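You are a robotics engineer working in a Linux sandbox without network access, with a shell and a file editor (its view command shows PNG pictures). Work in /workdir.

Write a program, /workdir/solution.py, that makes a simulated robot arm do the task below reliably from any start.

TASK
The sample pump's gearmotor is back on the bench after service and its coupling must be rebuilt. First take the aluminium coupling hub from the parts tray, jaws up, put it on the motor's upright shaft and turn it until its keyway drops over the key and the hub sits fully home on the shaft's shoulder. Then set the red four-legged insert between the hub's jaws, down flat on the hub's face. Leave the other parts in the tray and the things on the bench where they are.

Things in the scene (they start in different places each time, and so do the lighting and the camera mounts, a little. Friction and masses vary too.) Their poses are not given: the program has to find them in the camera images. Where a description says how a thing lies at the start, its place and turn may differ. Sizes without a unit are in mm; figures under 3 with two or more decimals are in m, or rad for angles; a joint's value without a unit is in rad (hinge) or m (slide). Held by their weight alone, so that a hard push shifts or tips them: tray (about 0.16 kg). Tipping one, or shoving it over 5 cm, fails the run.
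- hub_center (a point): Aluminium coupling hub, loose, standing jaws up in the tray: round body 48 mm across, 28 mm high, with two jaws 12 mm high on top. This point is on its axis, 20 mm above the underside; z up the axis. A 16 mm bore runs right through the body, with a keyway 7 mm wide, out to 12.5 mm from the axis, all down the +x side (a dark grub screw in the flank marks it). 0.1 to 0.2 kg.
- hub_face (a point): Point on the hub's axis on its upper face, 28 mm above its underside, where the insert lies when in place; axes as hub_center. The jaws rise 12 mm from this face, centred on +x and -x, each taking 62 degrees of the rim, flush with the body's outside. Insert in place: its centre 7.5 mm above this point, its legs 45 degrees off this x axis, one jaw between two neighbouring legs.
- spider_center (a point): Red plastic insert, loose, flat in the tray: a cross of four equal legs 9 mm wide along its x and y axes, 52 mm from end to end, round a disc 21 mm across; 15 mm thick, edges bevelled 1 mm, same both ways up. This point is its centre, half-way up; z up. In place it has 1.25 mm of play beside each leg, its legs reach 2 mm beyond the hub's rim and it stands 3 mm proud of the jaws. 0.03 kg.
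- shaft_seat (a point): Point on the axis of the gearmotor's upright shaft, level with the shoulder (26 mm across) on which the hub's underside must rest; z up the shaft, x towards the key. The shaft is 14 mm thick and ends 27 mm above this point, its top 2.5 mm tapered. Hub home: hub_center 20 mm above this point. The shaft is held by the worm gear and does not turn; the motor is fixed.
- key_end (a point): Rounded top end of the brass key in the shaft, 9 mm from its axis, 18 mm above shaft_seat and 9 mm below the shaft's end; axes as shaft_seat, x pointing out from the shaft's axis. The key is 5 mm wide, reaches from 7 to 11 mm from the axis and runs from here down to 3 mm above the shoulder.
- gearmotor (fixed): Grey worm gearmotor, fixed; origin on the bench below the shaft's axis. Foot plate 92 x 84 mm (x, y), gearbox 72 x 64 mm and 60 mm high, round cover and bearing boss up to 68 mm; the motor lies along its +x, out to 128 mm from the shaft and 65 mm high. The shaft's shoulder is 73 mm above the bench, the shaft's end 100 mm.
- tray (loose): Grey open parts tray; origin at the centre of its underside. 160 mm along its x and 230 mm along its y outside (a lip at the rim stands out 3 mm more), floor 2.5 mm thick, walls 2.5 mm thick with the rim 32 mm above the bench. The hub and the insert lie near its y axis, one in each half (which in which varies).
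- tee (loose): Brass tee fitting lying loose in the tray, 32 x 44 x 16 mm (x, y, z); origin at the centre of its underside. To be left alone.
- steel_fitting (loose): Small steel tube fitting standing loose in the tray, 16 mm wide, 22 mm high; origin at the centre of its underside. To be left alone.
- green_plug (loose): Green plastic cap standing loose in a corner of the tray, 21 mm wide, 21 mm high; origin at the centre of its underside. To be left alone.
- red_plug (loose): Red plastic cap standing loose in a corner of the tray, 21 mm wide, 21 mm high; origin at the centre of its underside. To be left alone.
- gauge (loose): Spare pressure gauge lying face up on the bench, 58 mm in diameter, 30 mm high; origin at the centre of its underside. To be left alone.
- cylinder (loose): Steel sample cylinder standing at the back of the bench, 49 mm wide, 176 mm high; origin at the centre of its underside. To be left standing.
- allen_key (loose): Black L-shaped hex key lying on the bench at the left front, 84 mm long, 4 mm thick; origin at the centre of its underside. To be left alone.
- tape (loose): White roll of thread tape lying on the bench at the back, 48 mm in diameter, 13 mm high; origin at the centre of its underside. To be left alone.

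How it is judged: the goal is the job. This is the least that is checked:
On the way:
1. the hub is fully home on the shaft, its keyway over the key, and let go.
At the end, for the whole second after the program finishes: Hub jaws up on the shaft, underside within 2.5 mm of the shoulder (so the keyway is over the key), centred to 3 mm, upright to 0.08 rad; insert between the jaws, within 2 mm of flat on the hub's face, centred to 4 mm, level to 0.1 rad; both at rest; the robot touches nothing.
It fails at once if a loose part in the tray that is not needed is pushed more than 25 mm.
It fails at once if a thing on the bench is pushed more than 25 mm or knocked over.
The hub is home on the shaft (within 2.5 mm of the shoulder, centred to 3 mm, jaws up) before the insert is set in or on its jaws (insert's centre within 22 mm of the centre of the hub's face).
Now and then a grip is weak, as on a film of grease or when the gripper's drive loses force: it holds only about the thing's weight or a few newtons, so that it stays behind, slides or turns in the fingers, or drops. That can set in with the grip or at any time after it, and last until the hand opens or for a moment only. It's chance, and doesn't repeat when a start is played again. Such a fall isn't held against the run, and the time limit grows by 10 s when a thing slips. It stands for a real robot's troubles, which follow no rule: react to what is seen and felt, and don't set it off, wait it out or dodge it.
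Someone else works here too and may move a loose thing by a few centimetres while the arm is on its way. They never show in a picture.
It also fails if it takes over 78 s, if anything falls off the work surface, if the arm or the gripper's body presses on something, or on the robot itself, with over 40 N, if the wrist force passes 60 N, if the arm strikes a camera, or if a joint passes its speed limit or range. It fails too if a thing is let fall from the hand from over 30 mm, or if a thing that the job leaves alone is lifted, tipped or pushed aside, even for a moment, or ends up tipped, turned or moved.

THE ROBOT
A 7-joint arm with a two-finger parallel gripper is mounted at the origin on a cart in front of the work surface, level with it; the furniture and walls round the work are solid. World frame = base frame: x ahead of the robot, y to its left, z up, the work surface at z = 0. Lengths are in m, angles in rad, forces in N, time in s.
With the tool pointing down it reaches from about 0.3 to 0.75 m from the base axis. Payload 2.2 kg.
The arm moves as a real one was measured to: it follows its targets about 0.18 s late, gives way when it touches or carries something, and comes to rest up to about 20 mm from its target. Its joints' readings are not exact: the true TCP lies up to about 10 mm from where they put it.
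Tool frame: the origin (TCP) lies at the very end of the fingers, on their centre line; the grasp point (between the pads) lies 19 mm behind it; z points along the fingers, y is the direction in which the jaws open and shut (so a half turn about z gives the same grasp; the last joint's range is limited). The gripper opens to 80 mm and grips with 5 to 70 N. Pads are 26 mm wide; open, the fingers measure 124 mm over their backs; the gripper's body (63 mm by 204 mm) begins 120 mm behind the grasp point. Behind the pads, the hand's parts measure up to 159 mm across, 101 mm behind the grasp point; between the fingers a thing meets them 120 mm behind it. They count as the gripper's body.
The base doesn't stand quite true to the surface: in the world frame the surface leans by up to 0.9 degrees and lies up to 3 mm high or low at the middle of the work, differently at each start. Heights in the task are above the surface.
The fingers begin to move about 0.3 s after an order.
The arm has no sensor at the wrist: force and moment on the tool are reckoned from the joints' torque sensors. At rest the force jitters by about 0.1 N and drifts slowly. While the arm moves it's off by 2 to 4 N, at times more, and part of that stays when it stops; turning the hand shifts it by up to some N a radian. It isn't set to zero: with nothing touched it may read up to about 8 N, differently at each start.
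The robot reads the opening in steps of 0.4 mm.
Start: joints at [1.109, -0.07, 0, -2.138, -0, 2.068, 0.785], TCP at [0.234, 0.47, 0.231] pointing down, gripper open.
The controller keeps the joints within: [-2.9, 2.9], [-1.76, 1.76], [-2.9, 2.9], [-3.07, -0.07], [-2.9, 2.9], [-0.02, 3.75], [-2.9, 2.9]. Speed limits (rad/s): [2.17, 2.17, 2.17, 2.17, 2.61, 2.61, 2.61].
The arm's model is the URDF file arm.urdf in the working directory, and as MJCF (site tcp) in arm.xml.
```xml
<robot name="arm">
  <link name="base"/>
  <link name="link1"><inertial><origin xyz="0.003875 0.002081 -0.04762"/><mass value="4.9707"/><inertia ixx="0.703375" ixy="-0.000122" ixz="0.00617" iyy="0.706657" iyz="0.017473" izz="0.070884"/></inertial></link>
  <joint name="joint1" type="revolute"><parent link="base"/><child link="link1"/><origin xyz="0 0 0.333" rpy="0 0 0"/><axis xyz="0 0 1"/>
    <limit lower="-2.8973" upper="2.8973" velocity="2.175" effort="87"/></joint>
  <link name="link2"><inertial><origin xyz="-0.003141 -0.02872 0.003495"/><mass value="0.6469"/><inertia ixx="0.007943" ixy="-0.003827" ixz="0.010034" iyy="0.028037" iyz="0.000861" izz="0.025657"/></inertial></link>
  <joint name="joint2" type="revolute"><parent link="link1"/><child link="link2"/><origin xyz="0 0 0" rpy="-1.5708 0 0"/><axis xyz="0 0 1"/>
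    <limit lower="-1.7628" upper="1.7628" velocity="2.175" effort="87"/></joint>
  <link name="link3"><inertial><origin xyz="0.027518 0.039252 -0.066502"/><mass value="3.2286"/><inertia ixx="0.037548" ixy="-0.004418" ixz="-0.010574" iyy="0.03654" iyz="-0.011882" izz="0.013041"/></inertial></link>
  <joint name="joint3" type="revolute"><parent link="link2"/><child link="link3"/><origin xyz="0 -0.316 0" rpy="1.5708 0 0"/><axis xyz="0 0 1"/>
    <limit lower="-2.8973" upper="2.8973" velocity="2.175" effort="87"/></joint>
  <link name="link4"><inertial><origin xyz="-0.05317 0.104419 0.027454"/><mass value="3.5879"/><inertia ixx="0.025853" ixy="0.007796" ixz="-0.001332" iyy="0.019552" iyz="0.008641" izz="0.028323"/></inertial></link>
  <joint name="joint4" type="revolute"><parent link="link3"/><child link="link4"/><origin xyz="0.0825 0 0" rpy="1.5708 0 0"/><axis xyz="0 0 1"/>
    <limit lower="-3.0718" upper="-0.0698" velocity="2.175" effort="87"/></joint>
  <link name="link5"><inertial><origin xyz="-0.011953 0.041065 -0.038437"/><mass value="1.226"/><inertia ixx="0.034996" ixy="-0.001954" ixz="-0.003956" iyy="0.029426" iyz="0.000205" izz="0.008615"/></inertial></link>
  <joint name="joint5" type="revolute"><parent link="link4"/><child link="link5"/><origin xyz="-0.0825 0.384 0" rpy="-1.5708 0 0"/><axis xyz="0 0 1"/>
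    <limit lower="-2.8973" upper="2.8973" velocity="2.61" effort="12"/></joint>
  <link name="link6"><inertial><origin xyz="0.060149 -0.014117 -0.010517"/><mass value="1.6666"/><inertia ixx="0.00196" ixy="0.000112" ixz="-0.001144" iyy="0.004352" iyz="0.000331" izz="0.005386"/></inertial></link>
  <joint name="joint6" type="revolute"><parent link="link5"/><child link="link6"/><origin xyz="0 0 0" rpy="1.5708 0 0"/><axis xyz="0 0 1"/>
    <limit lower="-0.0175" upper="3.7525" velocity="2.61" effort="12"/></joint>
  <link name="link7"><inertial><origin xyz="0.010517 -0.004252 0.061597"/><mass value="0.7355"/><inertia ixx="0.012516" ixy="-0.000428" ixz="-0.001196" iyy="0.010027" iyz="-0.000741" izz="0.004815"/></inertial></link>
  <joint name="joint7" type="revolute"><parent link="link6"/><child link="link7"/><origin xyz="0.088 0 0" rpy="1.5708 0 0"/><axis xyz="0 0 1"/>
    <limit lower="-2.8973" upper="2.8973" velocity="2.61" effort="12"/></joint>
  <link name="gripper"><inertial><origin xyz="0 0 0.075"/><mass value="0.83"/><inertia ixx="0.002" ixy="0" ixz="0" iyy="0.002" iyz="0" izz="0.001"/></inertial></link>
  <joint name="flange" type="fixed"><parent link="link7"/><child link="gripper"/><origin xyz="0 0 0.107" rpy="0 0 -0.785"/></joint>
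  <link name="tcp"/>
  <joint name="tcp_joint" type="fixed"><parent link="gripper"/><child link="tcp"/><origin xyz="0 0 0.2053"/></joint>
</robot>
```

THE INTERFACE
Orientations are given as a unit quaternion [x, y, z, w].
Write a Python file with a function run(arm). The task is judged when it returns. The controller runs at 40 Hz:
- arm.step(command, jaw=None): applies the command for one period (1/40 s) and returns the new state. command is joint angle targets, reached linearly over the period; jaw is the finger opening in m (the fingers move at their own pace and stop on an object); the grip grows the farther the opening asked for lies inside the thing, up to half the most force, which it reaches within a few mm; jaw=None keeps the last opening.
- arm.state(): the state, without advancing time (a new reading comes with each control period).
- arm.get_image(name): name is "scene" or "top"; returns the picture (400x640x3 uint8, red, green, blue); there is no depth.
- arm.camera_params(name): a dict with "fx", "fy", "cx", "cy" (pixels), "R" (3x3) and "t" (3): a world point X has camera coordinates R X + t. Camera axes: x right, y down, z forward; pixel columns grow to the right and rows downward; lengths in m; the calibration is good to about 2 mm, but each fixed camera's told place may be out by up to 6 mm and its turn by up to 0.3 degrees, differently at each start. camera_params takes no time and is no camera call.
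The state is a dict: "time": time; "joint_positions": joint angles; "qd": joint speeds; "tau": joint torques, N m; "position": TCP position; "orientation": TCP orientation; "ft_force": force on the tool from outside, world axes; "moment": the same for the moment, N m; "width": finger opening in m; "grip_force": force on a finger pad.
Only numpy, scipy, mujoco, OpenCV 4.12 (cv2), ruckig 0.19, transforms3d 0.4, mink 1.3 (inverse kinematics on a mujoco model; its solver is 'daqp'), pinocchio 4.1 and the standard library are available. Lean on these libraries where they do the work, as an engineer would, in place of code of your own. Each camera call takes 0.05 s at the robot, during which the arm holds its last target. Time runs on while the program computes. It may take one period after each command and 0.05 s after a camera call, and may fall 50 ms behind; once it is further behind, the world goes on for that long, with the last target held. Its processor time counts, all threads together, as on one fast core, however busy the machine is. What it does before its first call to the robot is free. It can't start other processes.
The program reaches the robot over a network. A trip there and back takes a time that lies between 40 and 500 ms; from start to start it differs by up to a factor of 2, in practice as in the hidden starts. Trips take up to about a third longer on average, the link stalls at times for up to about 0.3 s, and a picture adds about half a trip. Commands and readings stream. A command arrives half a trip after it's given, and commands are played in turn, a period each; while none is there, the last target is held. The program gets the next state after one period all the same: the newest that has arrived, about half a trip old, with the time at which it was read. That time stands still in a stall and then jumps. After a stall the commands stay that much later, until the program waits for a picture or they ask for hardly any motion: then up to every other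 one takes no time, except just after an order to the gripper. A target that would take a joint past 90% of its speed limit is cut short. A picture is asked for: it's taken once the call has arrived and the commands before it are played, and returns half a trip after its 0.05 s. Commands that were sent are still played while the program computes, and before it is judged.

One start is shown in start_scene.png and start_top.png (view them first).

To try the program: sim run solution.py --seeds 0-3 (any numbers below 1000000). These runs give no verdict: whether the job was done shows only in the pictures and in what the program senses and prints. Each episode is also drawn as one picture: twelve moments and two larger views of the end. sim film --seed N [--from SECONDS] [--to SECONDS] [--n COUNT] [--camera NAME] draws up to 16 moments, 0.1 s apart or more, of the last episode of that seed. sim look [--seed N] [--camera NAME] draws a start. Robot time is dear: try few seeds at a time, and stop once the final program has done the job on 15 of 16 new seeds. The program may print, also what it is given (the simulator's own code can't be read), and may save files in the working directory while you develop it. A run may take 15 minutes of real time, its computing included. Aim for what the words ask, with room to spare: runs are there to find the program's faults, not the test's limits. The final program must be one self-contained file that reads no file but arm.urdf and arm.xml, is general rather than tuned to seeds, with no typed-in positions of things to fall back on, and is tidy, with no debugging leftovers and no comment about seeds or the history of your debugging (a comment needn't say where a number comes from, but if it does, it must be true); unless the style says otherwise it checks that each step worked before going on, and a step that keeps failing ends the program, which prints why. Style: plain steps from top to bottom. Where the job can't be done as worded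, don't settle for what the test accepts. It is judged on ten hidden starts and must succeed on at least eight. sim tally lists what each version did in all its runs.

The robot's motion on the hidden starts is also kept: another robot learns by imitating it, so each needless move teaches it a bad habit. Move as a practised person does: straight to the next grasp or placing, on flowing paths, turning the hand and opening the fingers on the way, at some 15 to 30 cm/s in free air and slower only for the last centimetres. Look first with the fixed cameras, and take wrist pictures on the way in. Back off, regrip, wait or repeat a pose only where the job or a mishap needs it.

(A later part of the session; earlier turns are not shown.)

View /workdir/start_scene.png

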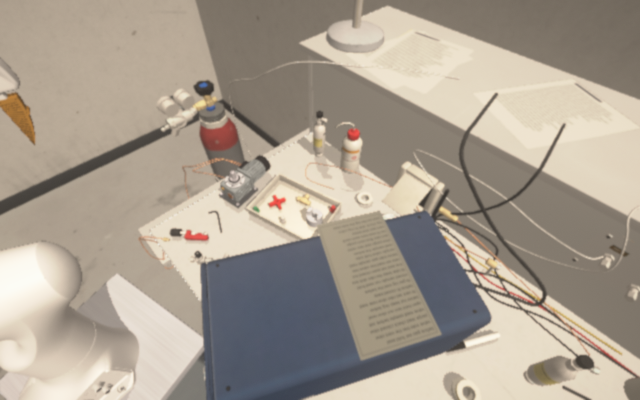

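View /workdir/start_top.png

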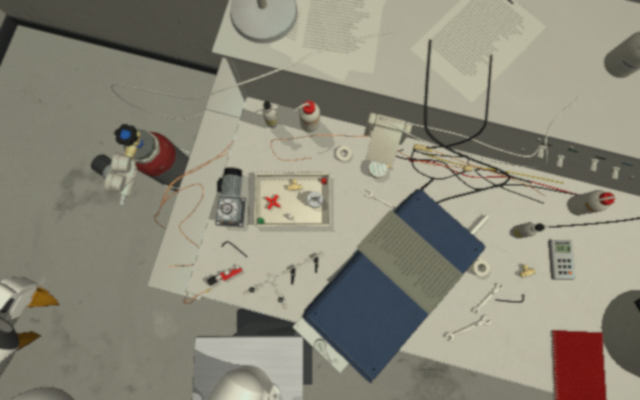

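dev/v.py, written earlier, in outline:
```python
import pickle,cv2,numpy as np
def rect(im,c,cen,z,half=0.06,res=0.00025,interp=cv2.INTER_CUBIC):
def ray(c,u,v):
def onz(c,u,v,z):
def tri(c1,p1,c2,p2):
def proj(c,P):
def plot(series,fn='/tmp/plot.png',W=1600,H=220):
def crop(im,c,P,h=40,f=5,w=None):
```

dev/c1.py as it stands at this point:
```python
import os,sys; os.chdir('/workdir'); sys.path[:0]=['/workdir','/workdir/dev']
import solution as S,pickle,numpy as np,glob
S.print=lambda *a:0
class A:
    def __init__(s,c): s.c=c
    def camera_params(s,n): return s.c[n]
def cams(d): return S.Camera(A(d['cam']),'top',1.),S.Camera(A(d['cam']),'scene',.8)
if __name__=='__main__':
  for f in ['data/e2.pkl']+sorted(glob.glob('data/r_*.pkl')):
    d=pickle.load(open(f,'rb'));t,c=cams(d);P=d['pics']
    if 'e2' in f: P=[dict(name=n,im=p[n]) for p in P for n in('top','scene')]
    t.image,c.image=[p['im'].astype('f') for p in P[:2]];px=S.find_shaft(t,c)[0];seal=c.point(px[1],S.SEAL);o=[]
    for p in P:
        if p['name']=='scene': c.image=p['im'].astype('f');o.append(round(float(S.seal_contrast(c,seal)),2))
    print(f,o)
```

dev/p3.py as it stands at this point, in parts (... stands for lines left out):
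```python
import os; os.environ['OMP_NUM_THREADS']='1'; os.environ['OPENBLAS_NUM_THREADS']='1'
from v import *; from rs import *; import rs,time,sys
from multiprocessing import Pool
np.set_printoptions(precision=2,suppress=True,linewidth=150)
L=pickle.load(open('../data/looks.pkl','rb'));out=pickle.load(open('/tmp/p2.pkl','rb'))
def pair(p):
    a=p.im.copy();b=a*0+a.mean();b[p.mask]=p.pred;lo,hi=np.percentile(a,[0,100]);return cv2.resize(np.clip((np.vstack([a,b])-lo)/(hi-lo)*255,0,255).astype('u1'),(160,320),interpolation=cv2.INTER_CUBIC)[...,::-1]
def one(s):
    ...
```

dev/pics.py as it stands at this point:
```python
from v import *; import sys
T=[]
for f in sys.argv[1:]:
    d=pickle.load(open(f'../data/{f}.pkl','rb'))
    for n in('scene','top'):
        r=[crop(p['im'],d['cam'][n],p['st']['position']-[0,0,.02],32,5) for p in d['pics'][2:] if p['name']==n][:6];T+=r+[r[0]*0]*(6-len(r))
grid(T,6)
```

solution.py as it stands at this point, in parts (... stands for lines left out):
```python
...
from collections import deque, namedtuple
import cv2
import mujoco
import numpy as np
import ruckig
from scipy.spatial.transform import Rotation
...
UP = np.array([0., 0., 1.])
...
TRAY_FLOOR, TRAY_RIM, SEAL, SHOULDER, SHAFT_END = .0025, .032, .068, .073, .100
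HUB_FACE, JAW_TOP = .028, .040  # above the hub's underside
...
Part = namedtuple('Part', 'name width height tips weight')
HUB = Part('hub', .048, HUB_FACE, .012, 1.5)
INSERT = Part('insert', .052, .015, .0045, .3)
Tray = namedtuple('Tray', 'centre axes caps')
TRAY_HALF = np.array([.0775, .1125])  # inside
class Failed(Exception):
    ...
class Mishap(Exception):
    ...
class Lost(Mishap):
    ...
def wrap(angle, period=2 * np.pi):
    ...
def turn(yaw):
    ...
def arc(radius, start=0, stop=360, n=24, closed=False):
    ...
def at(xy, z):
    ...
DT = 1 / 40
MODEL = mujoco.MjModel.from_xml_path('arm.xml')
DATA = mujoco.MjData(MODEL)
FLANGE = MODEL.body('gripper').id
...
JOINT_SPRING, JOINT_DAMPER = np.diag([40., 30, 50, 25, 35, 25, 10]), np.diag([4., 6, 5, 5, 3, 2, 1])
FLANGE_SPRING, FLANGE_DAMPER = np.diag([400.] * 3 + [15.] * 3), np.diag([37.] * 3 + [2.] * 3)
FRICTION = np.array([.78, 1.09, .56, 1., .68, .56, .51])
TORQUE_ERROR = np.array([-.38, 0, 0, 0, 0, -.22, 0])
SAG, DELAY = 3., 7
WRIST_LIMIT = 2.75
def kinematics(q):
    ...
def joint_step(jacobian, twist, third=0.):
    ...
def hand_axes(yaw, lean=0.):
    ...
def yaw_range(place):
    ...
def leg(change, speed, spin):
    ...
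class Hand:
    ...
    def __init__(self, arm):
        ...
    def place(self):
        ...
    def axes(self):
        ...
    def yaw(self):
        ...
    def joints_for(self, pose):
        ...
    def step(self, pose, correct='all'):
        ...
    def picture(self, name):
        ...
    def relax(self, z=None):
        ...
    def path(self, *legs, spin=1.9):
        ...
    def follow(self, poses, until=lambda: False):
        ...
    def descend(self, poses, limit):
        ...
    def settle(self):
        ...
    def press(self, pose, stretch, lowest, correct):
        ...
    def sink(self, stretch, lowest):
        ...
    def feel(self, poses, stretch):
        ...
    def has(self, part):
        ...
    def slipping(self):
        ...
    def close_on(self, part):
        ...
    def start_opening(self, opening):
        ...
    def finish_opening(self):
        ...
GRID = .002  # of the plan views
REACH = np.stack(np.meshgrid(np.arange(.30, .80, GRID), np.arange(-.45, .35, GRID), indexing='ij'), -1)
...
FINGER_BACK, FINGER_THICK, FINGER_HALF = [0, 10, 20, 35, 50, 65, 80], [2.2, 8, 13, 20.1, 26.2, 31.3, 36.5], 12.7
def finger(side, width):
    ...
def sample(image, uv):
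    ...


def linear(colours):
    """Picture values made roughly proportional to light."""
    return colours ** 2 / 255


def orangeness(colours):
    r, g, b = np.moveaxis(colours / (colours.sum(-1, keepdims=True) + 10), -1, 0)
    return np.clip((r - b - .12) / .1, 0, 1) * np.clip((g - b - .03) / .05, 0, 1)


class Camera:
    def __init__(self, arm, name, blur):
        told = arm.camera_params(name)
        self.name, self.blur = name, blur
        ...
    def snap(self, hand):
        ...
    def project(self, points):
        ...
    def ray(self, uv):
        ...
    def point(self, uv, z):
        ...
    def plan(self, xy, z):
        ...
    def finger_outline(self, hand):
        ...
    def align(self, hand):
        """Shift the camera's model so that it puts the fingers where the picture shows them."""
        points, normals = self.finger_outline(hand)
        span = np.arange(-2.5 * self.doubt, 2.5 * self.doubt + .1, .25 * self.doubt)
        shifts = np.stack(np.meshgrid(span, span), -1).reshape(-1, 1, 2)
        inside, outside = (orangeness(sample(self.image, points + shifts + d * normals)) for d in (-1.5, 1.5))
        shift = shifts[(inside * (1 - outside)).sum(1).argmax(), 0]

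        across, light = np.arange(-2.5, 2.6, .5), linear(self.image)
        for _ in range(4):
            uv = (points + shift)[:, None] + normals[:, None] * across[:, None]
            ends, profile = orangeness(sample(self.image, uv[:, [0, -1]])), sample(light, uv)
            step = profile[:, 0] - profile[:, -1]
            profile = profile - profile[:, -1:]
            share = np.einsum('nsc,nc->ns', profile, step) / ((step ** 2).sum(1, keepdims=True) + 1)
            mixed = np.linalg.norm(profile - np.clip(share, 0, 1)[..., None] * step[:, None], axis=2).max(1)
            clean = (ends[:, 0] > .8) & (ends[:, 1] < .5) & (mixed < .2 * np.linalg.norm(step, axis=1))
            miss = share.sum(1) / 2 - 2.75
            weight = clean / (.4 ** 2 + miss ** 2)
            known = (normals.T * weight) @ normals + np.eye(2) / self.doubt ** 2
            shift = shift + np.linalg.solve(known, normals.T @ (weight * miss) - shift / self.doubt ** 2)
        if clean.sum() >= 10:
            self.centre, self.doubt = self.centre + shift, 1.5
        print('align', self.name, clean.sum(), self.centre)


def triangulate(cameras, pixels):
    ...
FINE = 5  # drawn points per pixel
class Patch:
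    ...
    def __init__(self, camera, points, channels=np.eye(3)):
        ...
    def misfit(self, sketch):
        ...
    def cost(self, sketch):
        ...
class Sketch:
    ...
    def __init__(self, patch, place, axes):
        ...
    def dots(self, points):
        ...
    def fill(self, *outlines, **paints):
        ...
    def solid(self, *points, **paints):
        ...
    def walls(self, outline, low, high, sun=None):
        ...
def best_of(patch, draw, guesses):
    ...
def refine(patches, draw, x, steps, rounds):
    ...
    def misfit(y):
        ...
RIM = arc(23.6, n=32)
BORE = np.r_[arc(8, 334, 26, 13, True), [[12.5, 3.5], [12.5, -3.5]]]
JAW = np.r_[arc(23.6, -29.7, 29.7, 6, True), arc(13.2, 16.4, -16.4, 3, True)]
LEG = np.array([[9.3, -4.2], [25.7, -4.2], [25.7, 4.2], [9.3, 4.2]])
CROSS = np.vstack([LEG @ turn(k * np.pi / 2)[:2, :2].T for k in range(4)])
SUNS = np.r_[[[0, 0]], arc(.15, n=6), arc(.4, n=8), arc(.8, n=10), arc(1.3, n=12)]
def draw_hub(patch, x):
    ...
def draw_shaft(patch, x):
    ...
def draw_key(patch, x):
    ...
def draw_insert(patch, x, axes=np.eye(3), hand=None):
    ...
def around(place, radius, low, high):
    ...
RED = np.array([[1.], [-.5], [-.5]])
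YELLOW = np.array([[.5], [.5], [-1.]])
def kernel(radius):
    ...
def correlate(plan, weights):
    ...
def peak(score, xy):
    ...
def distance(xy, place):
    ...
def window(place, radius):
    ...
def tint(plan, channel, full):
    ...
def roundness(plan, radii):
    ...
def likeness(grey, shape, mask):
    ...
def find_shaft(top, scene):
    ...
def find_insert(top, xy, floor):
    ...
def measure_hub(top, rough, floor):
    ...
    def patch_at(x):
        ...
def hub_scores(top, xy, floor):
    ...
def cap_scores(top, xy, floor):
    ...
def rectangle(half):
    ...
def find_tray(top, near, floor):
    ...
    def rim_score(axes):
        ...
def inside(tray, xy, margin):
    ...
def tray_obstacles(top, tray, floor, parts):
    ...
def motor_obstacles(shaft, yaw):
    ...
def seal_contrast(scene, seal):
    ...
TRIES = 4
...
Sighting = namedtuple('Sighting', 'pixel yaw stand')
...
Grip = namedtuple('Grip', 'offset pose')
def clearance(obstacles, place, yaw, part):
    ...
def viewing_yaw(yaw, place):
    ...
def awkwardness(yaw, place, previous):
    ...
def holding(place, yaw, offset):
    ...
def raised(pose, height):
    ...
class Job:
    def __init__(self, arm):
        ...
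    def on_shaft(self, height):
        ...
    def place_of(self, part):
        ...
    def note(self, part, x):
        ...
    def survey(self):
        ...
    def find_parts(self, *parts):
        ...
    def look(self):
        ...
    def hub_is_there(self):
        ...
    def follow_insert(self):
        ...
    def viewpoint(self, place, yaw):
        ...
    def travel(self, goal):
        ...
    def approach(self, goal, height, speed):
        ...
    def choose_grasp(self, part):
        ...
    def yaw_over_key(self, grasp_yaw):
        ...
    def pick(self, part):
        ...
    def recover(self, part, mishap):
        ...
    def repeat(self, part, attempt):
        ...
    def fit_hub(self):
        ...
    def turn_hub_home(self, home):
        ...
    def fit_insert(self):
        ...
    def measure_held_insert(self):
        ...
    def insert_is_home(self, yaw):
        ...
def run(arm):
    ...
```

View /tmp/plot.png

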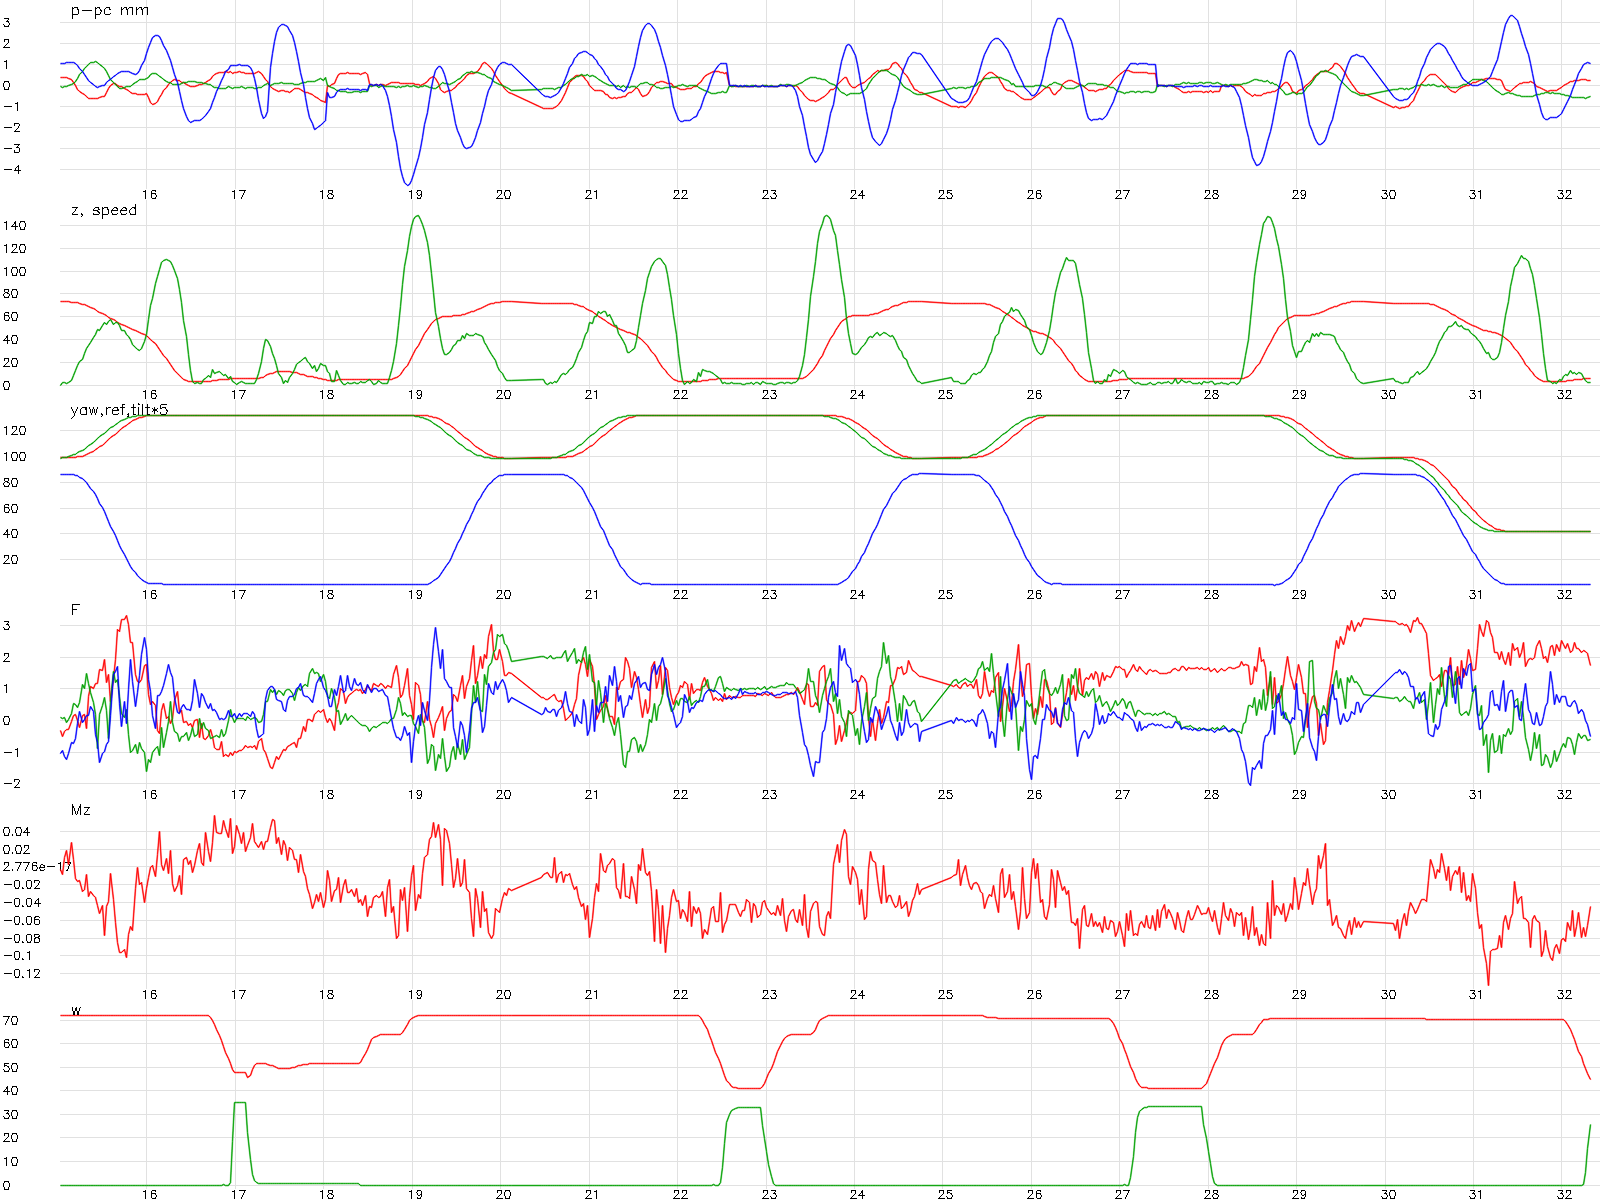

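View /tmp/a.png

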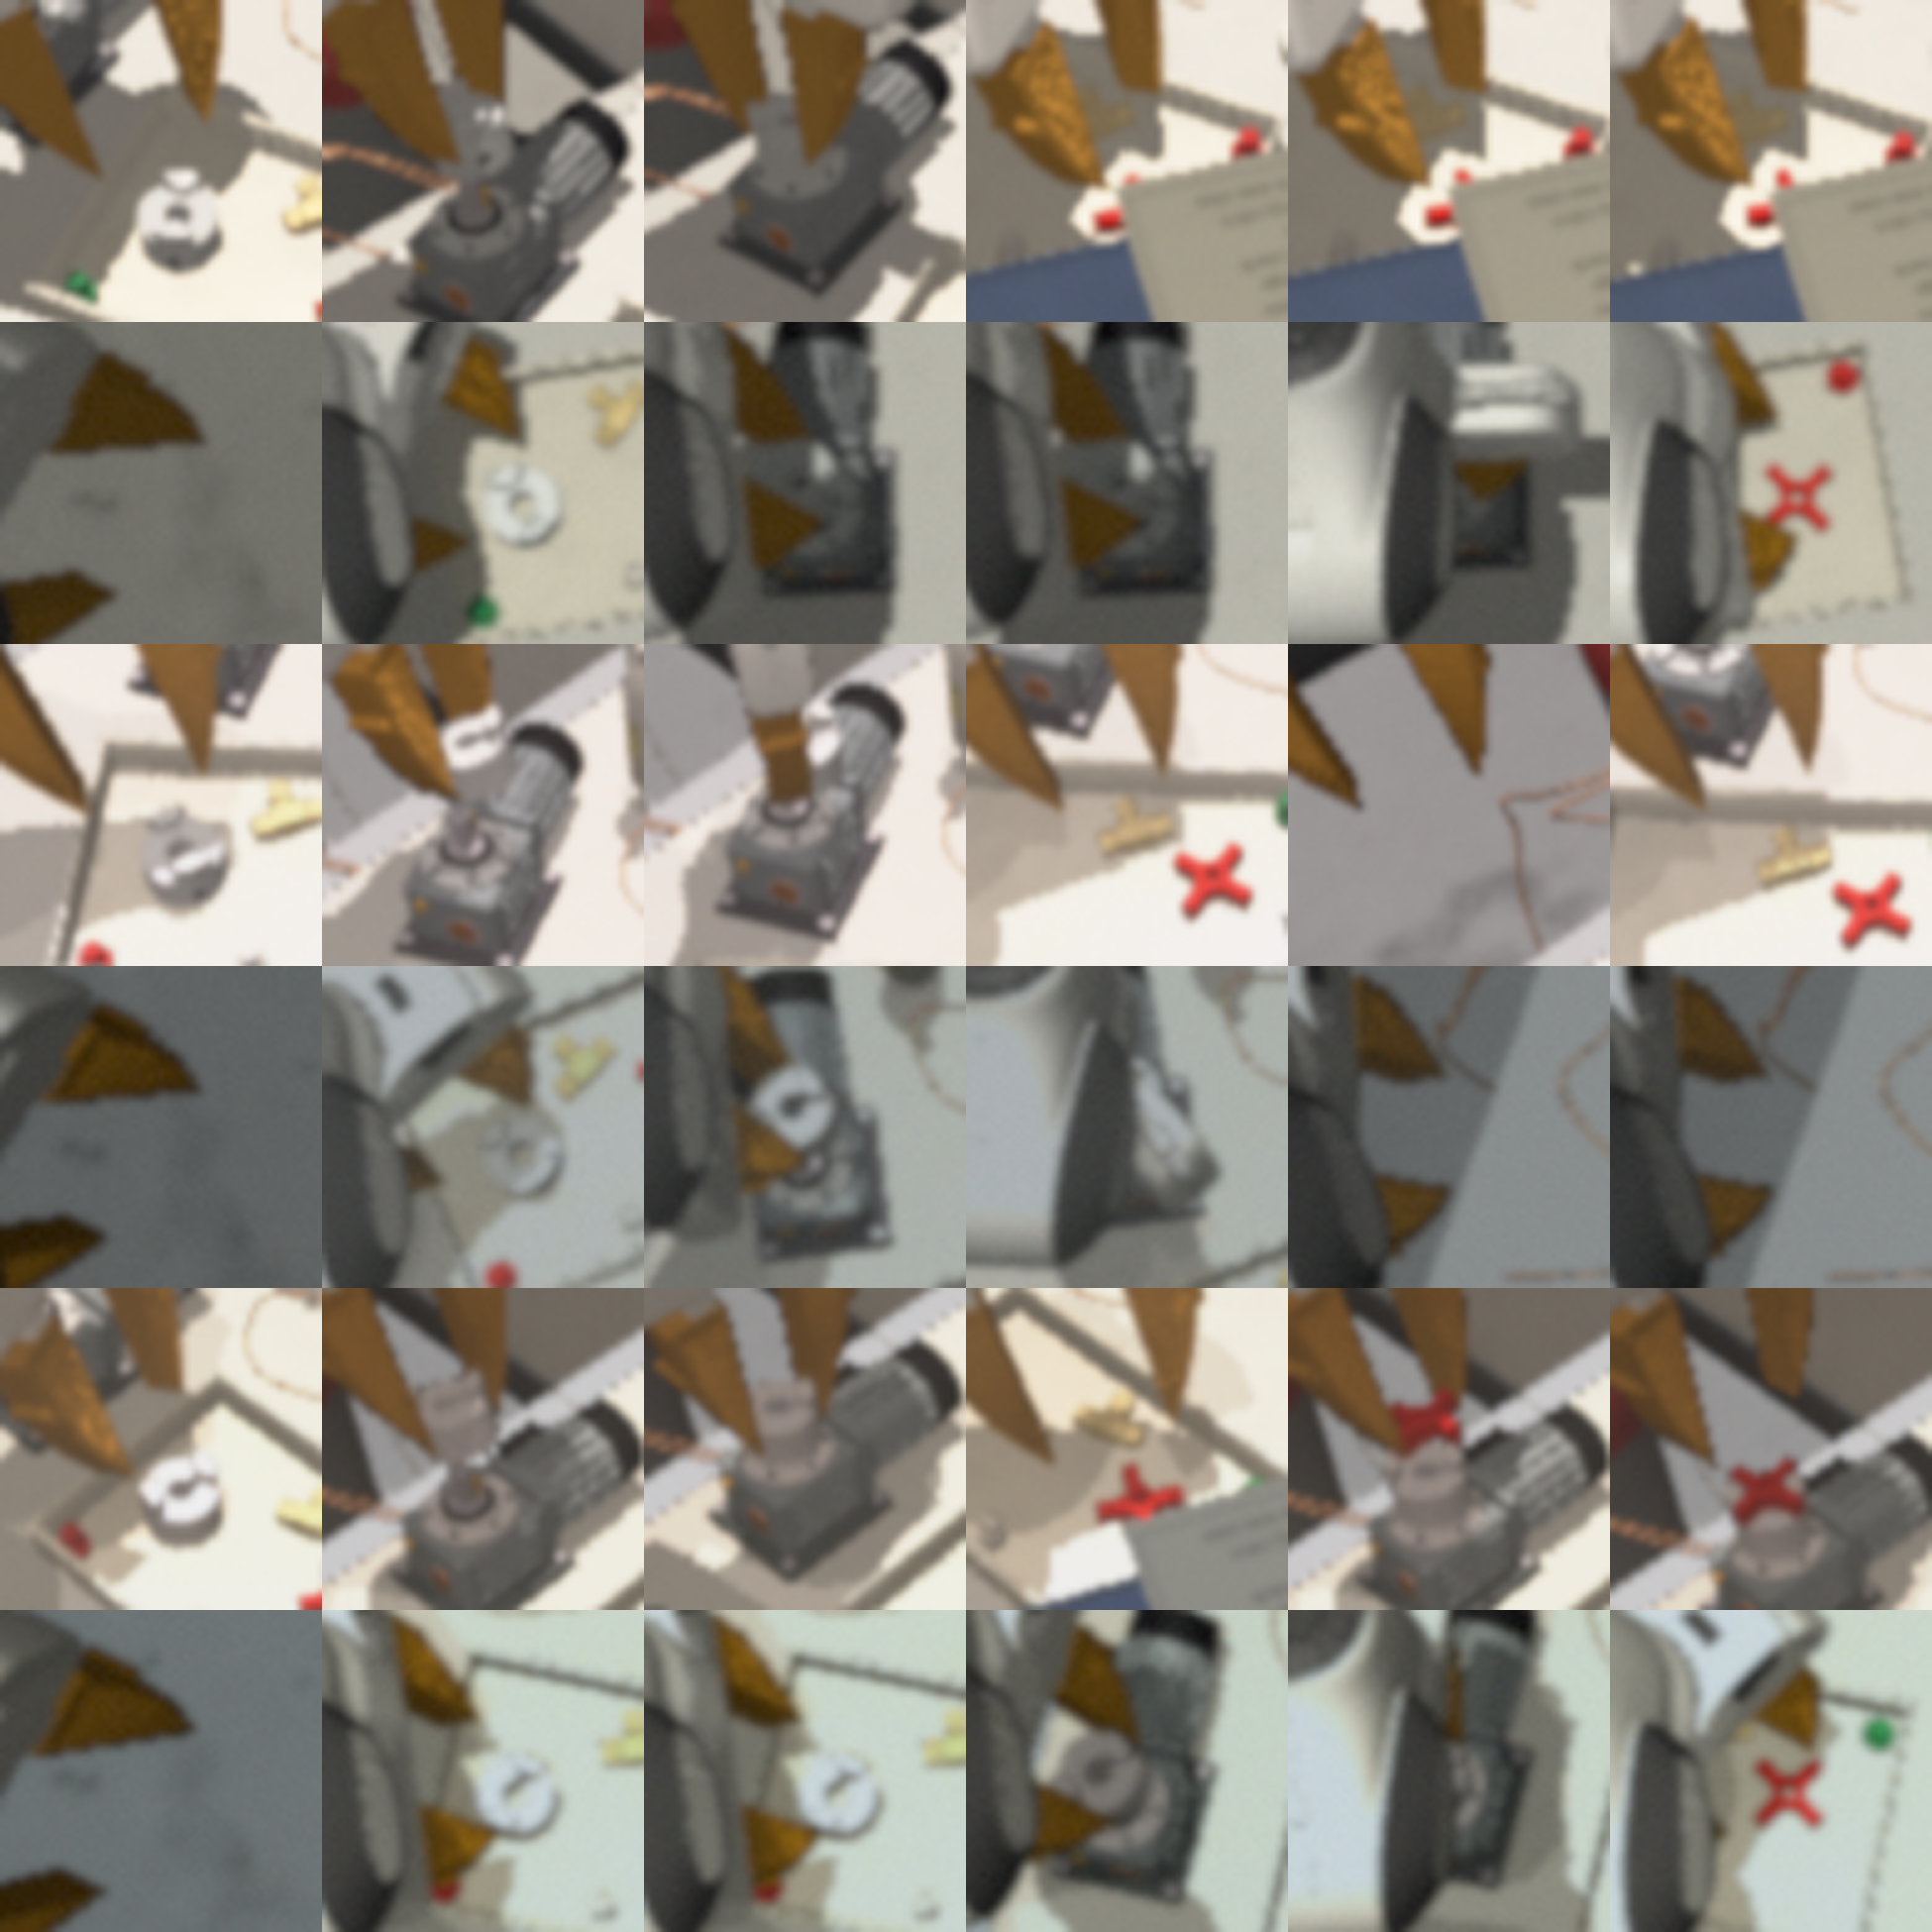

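```bash
cd /workdir/dev; cat > c2.py <<'E'
from c1 import *
import v,cv2
from scipy.spatial.transform import Rotation as Rot
np.set_printoptions(precision=2,suppress=True,linewidth=170)
class H:
    def __init__(s,st): s.state=st;s.place=st['position'];s.axes=Rot.from_quat(st['orientation']).as_matrix()
def looks(d):
    P=d['pics'];return [(a,b) for a,b in zip(P,P[1:]) if a['name']=='top' and b['name']=='scene' and a['k']==b['k'] and H(a['st']).axes[2,2]>-.995]
def overlay(c,p,h,f=6,r=26):
    C=h.place-.02*h.axes[:,2];o=np.rint(c.project(C));im=cv2.resize(cv2.getRectSubPix(p['im'],(2*r+1,)*2,tuple(o)),None,fx=f,fy=f,interpolation=cv2.INTER_CUBIC)[...,::-1];im=(255*(im/255)**.7).astype('u1').copy()
    for q in c.finger_outline(h)[0]: cv2.circle(im,tuple(((q-o+r+.5)*f).astype(int).tolist()),1,(0,255,0),-1)
    return im
if __name__=='__main__':
  T=[]
  for f in sys.argv[2:] or sorted(glob.glob('data/r_*.pkl')):
    d=pickle.load(open(f,'rb'));t,c=cams(d);t.image=d['pics'][0]['im'].astype('f');c0=t.centre,c.centre;t.align(H(d['pics'][0]['st']));t.doubt=3;print(f,t.centre-c0[0])
    for a,b in looks(d)[:4]:
        for cam,p in((t,a),(c,b)):
            cam.image=p['im'].astype('f');h=H(p['st']);cam.align(h)
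            if cam.name==sys.argv[1]: T.append(overlay(cam,p,h));cv2.putText(T[-1],f[7:11],(5,15),0,.5,(0,0,255))
        print('  ',h.place,round(np.degrees(np.arctan2(h.axes[1,0],h.axes[0,0]))),t.centre-c0[0],c.centre-c0[1])
  v.grid(T[:36],6)
E
python c2.py top
```

View /tmp/a.png

```text
data/r_0062_0.pkl [-2.36  1.49]
   [ 0.59 -0.21  0.07] 65 [-2.38 -1.23] [-4.07 -0.24]
   [0.6  0.04 0.13] -84 [-3.2  -1.29] [-4.66 -0.53]
   [ 0.54 -0.1   0.07] -80 [-2.15 -0.97] [-3.6   0.34]
   [0.6  0.04 0.14] 67 [-3.67 -0.61] [-5.27 -0.8 ]
data/r_0e09_0.pkl [-0.09  4.08]
   [ 0.5  -0.06  0.07] 40 [-0.09  4.08] [-2.36 -1.65]
   [ 0.65 -0.01  0.12] 99 [-3.1  0.1] [-3.48 -1.93]
   [ 0.55 -0.11  0.05] 40 [-3.1  0.1] [-2.23 -1.68]
   [ 0.56 -0.1   0.07] 40 [-3.1  0.1] [-2.52 -2.1 ]
data/r_691e_0.pkl [0.86 3.61]
   [ 0.53 -0.1   0.07] 63 [0.7  0.65] [-2.32 -0.01]
   [0.57 0.03 0.14] 99 [-1.13  0.72] [-2.81 -0.17]
   [ 0.53 -0.23  0.07] 99 [0.28 0.66] [-2.19 -0.45]
   [ 0.53 -0.22  0.07] 99 [0.27 0.69] [-2.12 -0.74]
data/r_dc74_0.pkl [-3.77  5.07]
   [ 0.53 -0.08  0.07] 100 [-3.9  2.2] [-1.41 -0.52]
   [0.58 0.04 0.14] 90 [-5.35  1.71] [-1.85 -1.8 ]
   [ 0.52 -0.21  0.07] 101 [-4.14  2.  ] [-1.42 -0.91]
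   [0.59 0.04 0.14] 55 [-5.21  2.91] [-2.15 -0.42]
data/r_f69d_0.pkl [-0.34  2.37]
   [ 0.57 -0.25  0.07] -92 [-1.69  0.89] [-1.95 -1.09]
   [0.62 0.04 0.14] 41 [-3.02  1.55] [-2.88 -0.88]
   [ 0.55 -0.13  0.07] 99 [-1.49  1.1 ] [-1.92 -0.58]
   [0.62 0.04 0.15] 75 [-2.44  1.12] [-2.58 -0.31]
data/r_f71b_0.pkl [-1.75  0.79]
   [ 0.54 -0.23  0.07] 70 [-1.59 -0.93] [-1.61  0.43]
   [0.61 0.02 0.14] -137 [-2.65 -0.46] [-2.59 -0.82]
   [ 0.55 -0.12  0.07] 71 [-1.71 -0.65] [-1.94 -0.03]
   [0.61 0.02 0.15] 63 [-2.81 -0.83] [-2.61 -1.01]
data/r_fbf0_0.pkl [-1.16  3.88]
   [ 0.57 -0.09  0.07] 99 [-1.97  2.5 ] [-3.25  0.24]
   [0.62 0.02 0.14] 72 [-2.52  2.63] [-3.96  0.07]
   [ 0.56 -0.21  0.08] 41 [-1.72  3.24] [-2.84  0.14]
   [0.62 0.02 0.14] 85 [-2.67  3.06] [-3.95  0.35]
```

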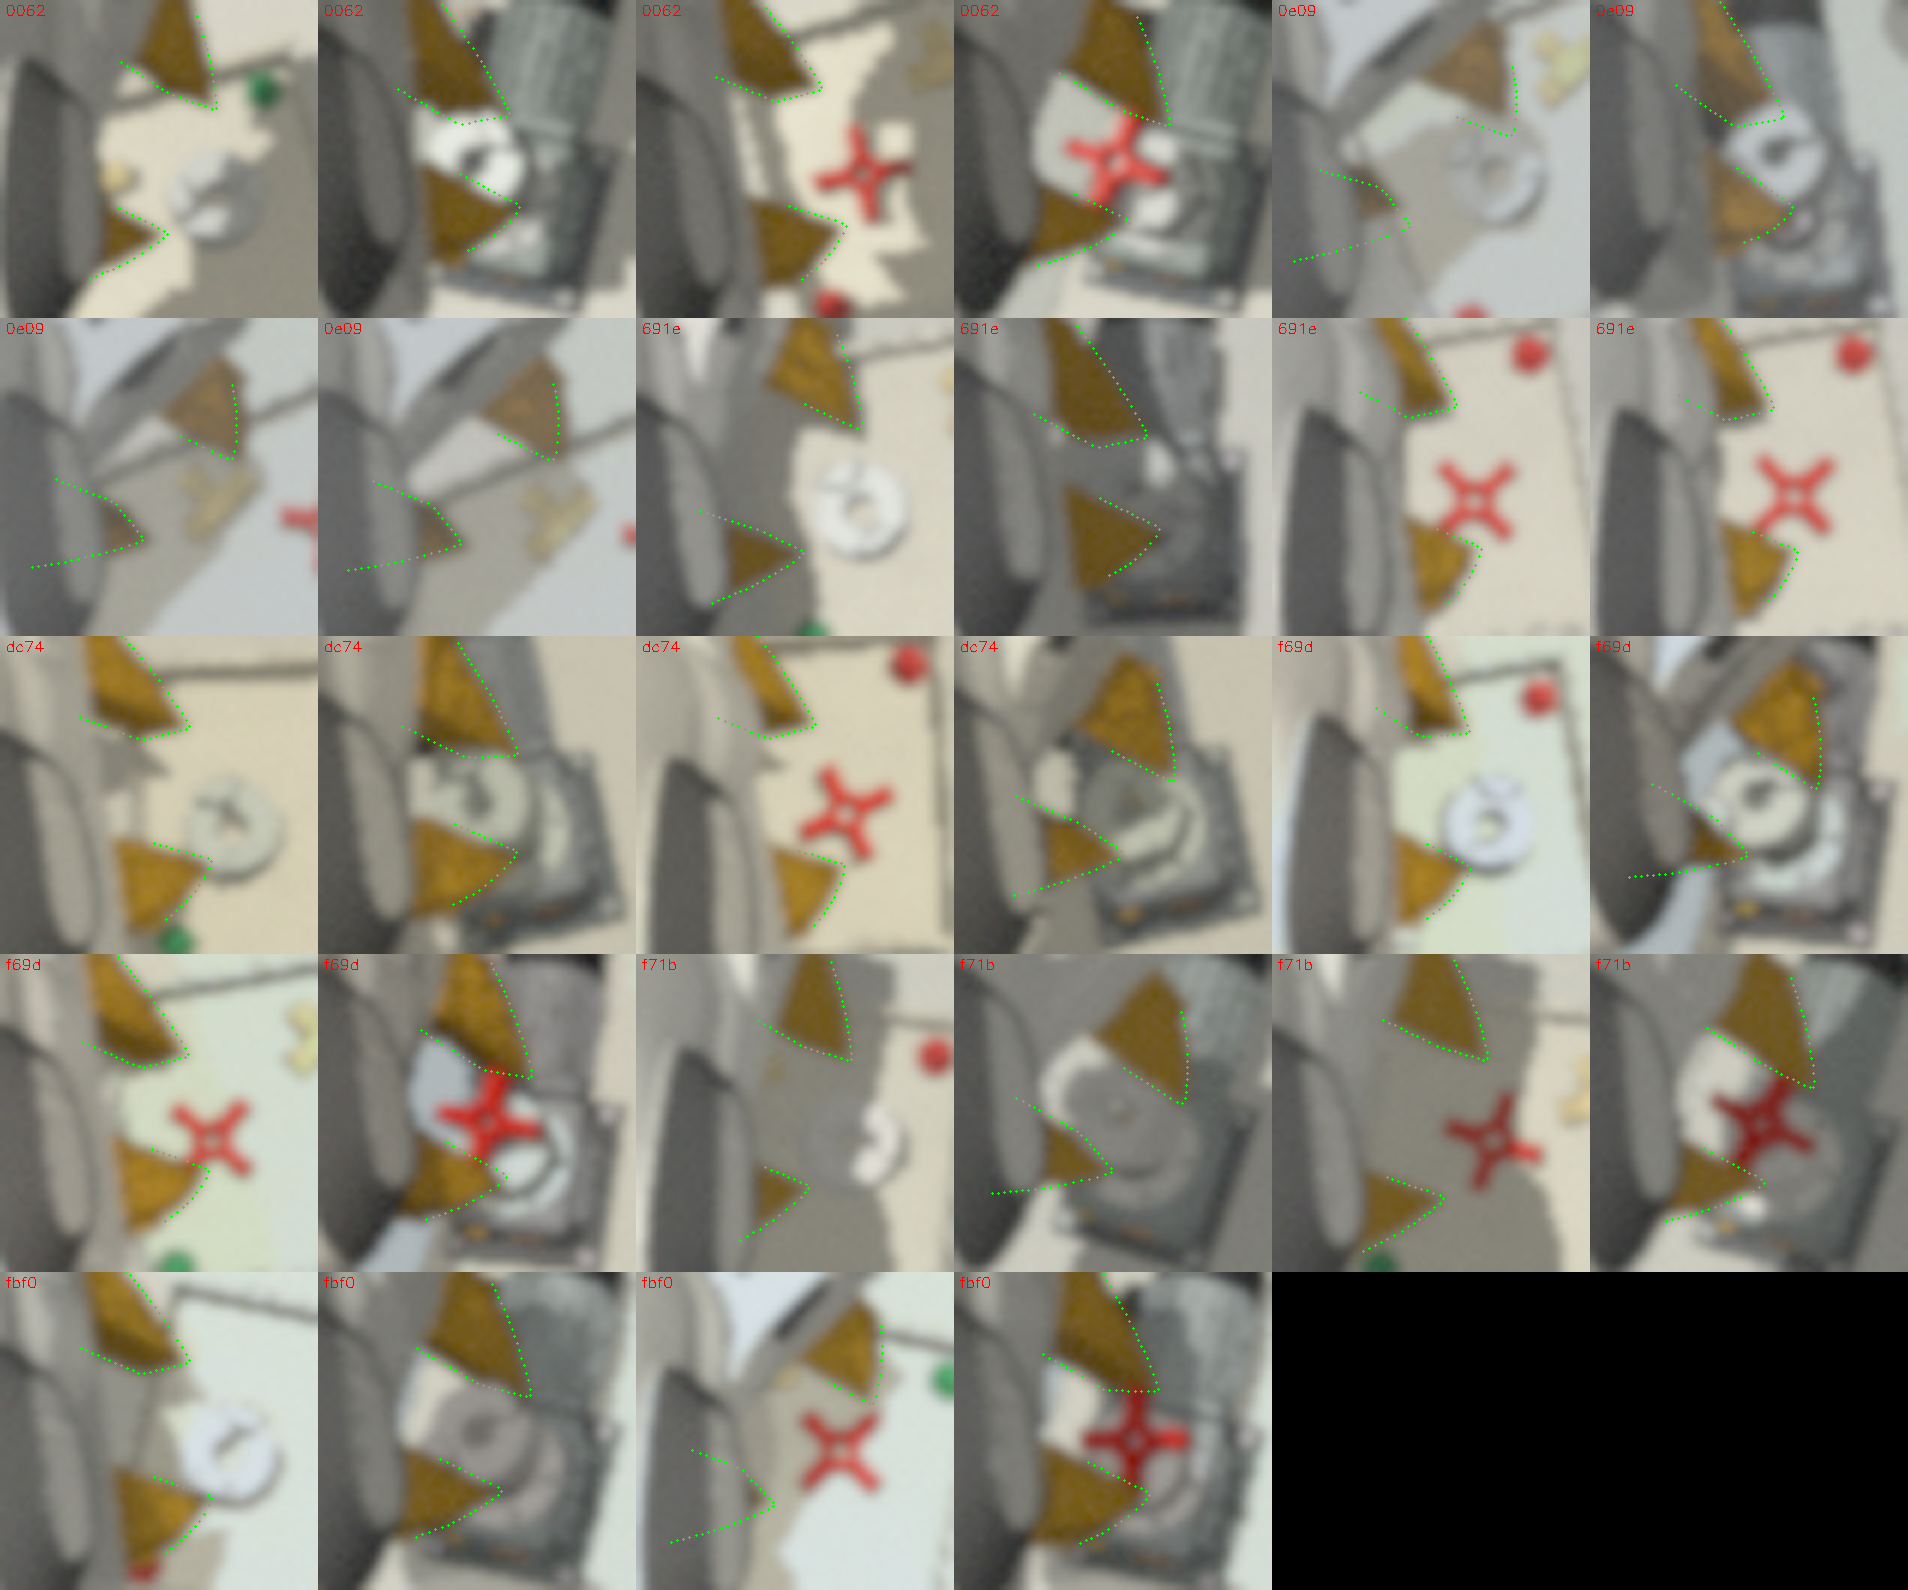

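```bash
cd /workdir; python - <<'E'
s=open('solution.py').read()
def rep(a,b):
    global s
    assert s.count(a)==1,(s.count(a),a); s=s.replace(a,b)
rep("""def orangeness(colours):
    r, g, b = np.moveaxis(colours / (colours.sum(-1, keepdims=True) + 10), -1, 0)
    return np.clip((r - b - .12) / .1, 0, 1) * np.clip((g - b - .03) / .05, 0, 1)
""","""def orangeness(colours, grey):
    \"\"\"From 0 to 1, in a light that gives neutral things the colour grey.\"\"\"
    colours = colours / grey * grey.mean()
    r, g, b = np.moveaxis(colours / (colours.sum(-1, keepdims=True) + 10), -1, 0)
    return np.clip((r - b - .08) / .1, 0, 1) * np.clip((g - b - .015) / .04, 0, 1)
""")
rep("""        points, normals = self.finger_outline(hand)
""","""        points, normals = self.finger_outline(hand)
        grey = np.median(self.image[::8, ::8], (0, 1))
""")
rep("orangeness(sample(self.image, points + shifts + d * normals))","orangeness(sample(self.image, points + shifts + d * normals), grey)")
rep("orangeness(sample(self.image, uv[:, [0, -1]]))","orangeness(sample(self.image, uv[:, [0, -1]]), grey)")
open('solution.py','w').write(s)
E
cd dev; cat > f4.py <<'E'
import os,sys; os.environ['OPENBLAS_NUM_THREADS']='1'; os.chdir('/workdir'); sys.path[:0]=['/workdir','/workdir/dev']
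import glob,mujoco
from v import *; import solution as S, f2, ctl
from scipy.spatial.transform import Rotation as Rot
np.set_printoptions(precision=2,suppress=True,linewidth=170)
V=[]
for f in('e1','e2'):
    d=pickle.load(open(f'data/{f}.pkl','rb'))
    for i,p in enumerate(d['pics']):
        for n in('scene','top'):
            if n=='top' and (f,i) not in [('e1',0),('e1',1),('e1',2),('e2',1),('e2',2),('e2',5),('e2',6),('e2',7)]: continue
            if n=='scene' and (i==0 or (f,i) in[('e2',3),('e1',8),('e2',8)]): continue
            V.append(('f71b',n,p[n],d['cam'][n],p['st']))
for f in sorted(glob.glob('data/r_*.pkl')):
    d=pickle.load(open(f,'rb'));last=None
    for p in d['pics']:
        R=Rot.from_quat(p['st']['orientation']).as_matrix();key=(p['name'],p['k'])
        if key==last: continue
        last=key
        if abs(p['st']['qd']).max()<.035 and not(p['name']=='scene' and (p['k']==0 or abs(R[:2,0]@[.6,.8])<.5)) and (p['name']=='scene' or p['k']==0 or R[2,2]>-.995): V.append((f[7:11],p['name'],p['im'],d['cam'][p['name']],p['st']))
seeds=sorted({v[0] for v in V});print(len(V),seeds)
ZS=np.array([0,10,20,35,50,65,80.]);KIN=[ctl.kin(v[4]['joint_positions']) for v in V];Q0=np.array([0,.3,0,-2.1,0,2.4,-.5])
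# x: shape 0:9, common joint offsets 9:16, gains 16:23, tool offset 23:25; per start: joints 7, cameras 12
NC=25
def verts(k,x,side):
    v=V[k];e=x[NC+19*seeds.index(v[0]):][:19];p,R,J=KIN[k];tw=J@(e[:7]+x[9:16]+x[16:23]*(v[4]['joint_positions']-Q0))*1e-3;c=v[3];ce=e[7:13] if v[1]=='top' else e[13:19]
    w=v[4]['width']*500+x[8]
    P=(np.array([[sx*x[7],side*(w+kk*t),-z] for z,t in zip(ZS,x[:7]) for sx in(-1,1) for kk in(0,1)])+[x[23],x[24],0])@R.T*1e-3
    P=p+tw[:3]+P+np.cross(tw[3:],P);P=(P+ce[:3]*1e-3)@c['R'].T+c['t'];P=P+np.cross(ce[3:]*1e-3,P)
    return P[:,:2]/P[:,2:]*c['fx']+[c['cx'],c['cy']]
x=np.r_[2.2,8,13,20.1,26.2,31.3,36.5,12.7,-.3,np.zeros(16+19*len(seeds))];x[13]=20
def edges(im,p,n):
    im=im.astype('f');g=np.median(im[::8,::8],(0,1));s=np.arange(-2.5,2.6,.5);uv=p[:,None]+n[:,None]*s[:,None];e=S.orangeness(S.sample(im,uv[:,[0,-1]]),g);pr=S.sample(S.linear(im),uv);st=pr[:,0]-pr[:,-1];pr=pr-pr[:,-1:]
    sh=np.einsum('nsc,nc->ns',pr,st)/((st**2).sum(1,keepdims=True)+1);mx=np.linalg.norm(pr-np.clip(sh,0,1)[...,None]*st[:,None],axis=2).max(1)
    return sh.sum(1)/2-2.75,(e[:,0]>.8)&(e[:,1]<.5)&(mx<.2*np.linalg.norm(st,axis=1))
def observe(x,coarse):
    obs=[]
    for k,v in enumerate(V):
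        U=[verts(k,x,s) for s in(-1,1)];G=[]
        for s,uv,ot in zip((-1,1),U,U[::-1]):
            Sm=f2.samples(uv,cv2.convexHull(uv.astype('f'),returnPoints=False)[:,0]);p,n=f2.pts(uv,Sm);oh=cv2.convexHull(ot.astype('f'));m=np.array([cv2.pointPolygonTest(oh,a.tolist(),True)<-2 for a in p]);G.append((s,Sm[m],p[m],n[m]))
        sh=0
        if coarse:
            im=v[2].astype('f');p,n=np.vstack([g[2] for g in G]),np.vstack([g[3] for g in G]);sp=np.arange(-6,6.1,.5);sf=np.stack(np.meshgrid(sp,sp),-1).reshape(-1,1,2);a,b=(S.orangeness(S.sample(im,p+sf+d*n),np.median(im,(0,1))) for d in(-1.5,1.5));sh=sf[(a*(1-b)).sum(1).argmax(),0]
        for s,Sm,p,n in G:
            if len(p)==0: continue
            e,ok=edges(v[2],p+sh,n)
            if ok.any(): obs.append((k,s,Sm[ok],(p+sh+n*e[:,None])[ok]))
    return obs
def r1(o,x): p,n=f2.pts(verts(o[0],x,o[1]),o[2]);return ((o[3]-p)*n).sum(1)
def solve(x,obs,sig,its=3,scale=.4):
    pri=np.r_[[1e3]*9,[sig[0]]*7,[sig[1]]*7,[sig[2]]*2,np.tile(np.r_[[sig[3]]*7,[3.]*3,[2.5]*3,[3.]*3,[2.5]*3],len(seeds))]
    for j in range(its):
        H=np.diag((.6/pri)**2);g=H@x;cost=x@H@x
        for o in obs:
            idx=np.r_[:NC,NC+19*seeds.index(V[o[0]][0])+np.arange(19)];r=r1(o,x);w=1/(1+(r/scale)**2);J=np.stack([(r1(o,x+.01*(np.arange(len(x))==i))-r)/.01 for i in idx],1)
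            H[np.ix_(idx,idx)]+=(J.T*w)@J;g[idx]+=(J.T*w)@r;cost+=(scale**2*np.log1p((r/scale)**2)).sum()
        x=x-np.linalg.solve(H,g)
    return x,cost,np.sqrt(np.diag(np.linalg.inv(H)))*.6
if __name__=='__main__':
  x,_,_=solve(x,observe(x,True),(15,.01,.01,4),2,3);x,_,_=solve(x,observe(x,False),(15,.01,.01,4),2);obs=observe(x,False)
  for name,sig in dict(per_start=(.01,.01,.01,12),common=(15,.01,.01,.01),both=(15,.01,.01,3),tool=(15,.01,2,.01),gains=(15,8,2,.01)).items():
    y,c,sd=solve(x,obs,sig,4);print(name,round(c,1),y[:9],'\n  off',y[9:16],sd[9:16],'gain',y[16:23],'tool',y[23:25])
    if name=='per_start': print(y[NC:].reshape(-1,19)[:,:7])
    if name=='common': print(y[NC:].reshape(-1,19)[:,7:])
E
time python f4.py
```

```text
93 ['0062', '0e09', '691e', 'dc74', 'f69d', 'f71b', 'fbf0']
per_start 362.7 [ 2.91  8.33 13.48 20.67  0.    0.   36.6  12.73 -0.37] 
  off [ 0. -0.  0. -0.  0. -0. -0.] [0.01 0.01 0.01 0.01 0.01 0.01 0.01] gain [ 0. -0.  0.  0. -0. -0. -0.] tool [0. 0.]
[[  1.31   3.92   1.49   1.25  33.4    1.85 -17.48]
 [  7.33  -5.87   0.83  -1.8   21.89  -8.06 -11.19]
 [  3.15  -8.83   1.01  -6.64  25.65   0.61 -10.27]
 [  1.81  -7.31   3.32  -6.98  22.9   -4.7   -2.19]
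 [  1.85  -4.63   0.56  -5.47  29.14  -5.86 -15.84]
 [ -4.05  -6.73   1.36  -5.54  33.34  -0.41 -21.67]
 [  4.7   -2.33  -1.78  -1.76  26.14  -8.39 -11.01]]
common 355.5 [ 2.78  8.26 13.36 20.57  0.    0.   36.36 12.77 -0.37] 
  off [  0.08  -7.23   1.55  -6.27  34.04  -1.36 -19.52] [5.77 2.29 5.5  1.56 1.47 1.09 1.82] gain [ 0.  0.  0.  0. -0. -0. -0.] tool [0. 0.]
[[ 2.27  0.03  2.65  2.07 -1.52  0.7  -0.93  3.83 -0.65 -0.05 -3.01  2.5 ]
 [-0.12 -0.84 -0.14  0.26  0.2  -2.92  2.55  1.27  3.15  2.01 -1.77 -5.19]
 [-0.49 -2.37  2.38  0.71  1.68 -1.37 -0.45  1.78  0.12  0.67  0.37 -1.52]
 [-1.8   4.06 -1.44 -0.84 -2.65 -0.84  0.56  0.85  0.31  1.16  1.5   0.85]
 [ 1.03  1.05 -4.38 -1.    0.65  3.01  1.33  0.4   0.9   0.84 -0.97 -0.83]
 [ 2.4   0.28  1.26  1.42 -0.16  3.46 -2.69 -0.96  3.25  0.52  0.24  5.32]
 [-2.14  2.59 -4.64 -1.88  0.92  3.99 -2.    0.36  1.99 -0.58 -2.23 -2.02]]
both 348.3 [ 2.78  8.25 13.36 20.57  0.    0.   36.35 12.77 -0.38] 
  off [  0.22  -7.73   1.33  -6.66  34.35  -1.55 -19.89] [5.92 2.64 5.65 1.96 1.92 1.74 2.18] gain [ 0.  0.  0.  0. -0. -0. -0.] tool [0. 0.]
tool 355.3 [ 2.76  8.25 13.36 20.57  0.    0.   36.35 12.78 -0.37] 
  off [ -0.01  -7.37   1.68  -6.36  33.94  -1.45 -19.34] [5.77 2.29 5.5  1.56 1.47 1.09 1.84] gain [ 0.  0.  0.  0. -0. -0. -0.] tool [0.07 0.05]
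gains 353.3 [ 2.88  8.32 13.45 20.61  0.    0.   36.42 12.77 -0.4 ] 
  off [  0.77  -9.16   1.89  -6.92  32.57  -3.55 -17.76] [5.97 3.81 5.64 3.32 2.01 1.79 2.16] gain [-0.24  2.38  1.27 -0.73 -5.62 -6.37 -1.01] tool [0.09 0.04]

real	0m22.833s
user	0m22.557s
sys	0m0.137s
```

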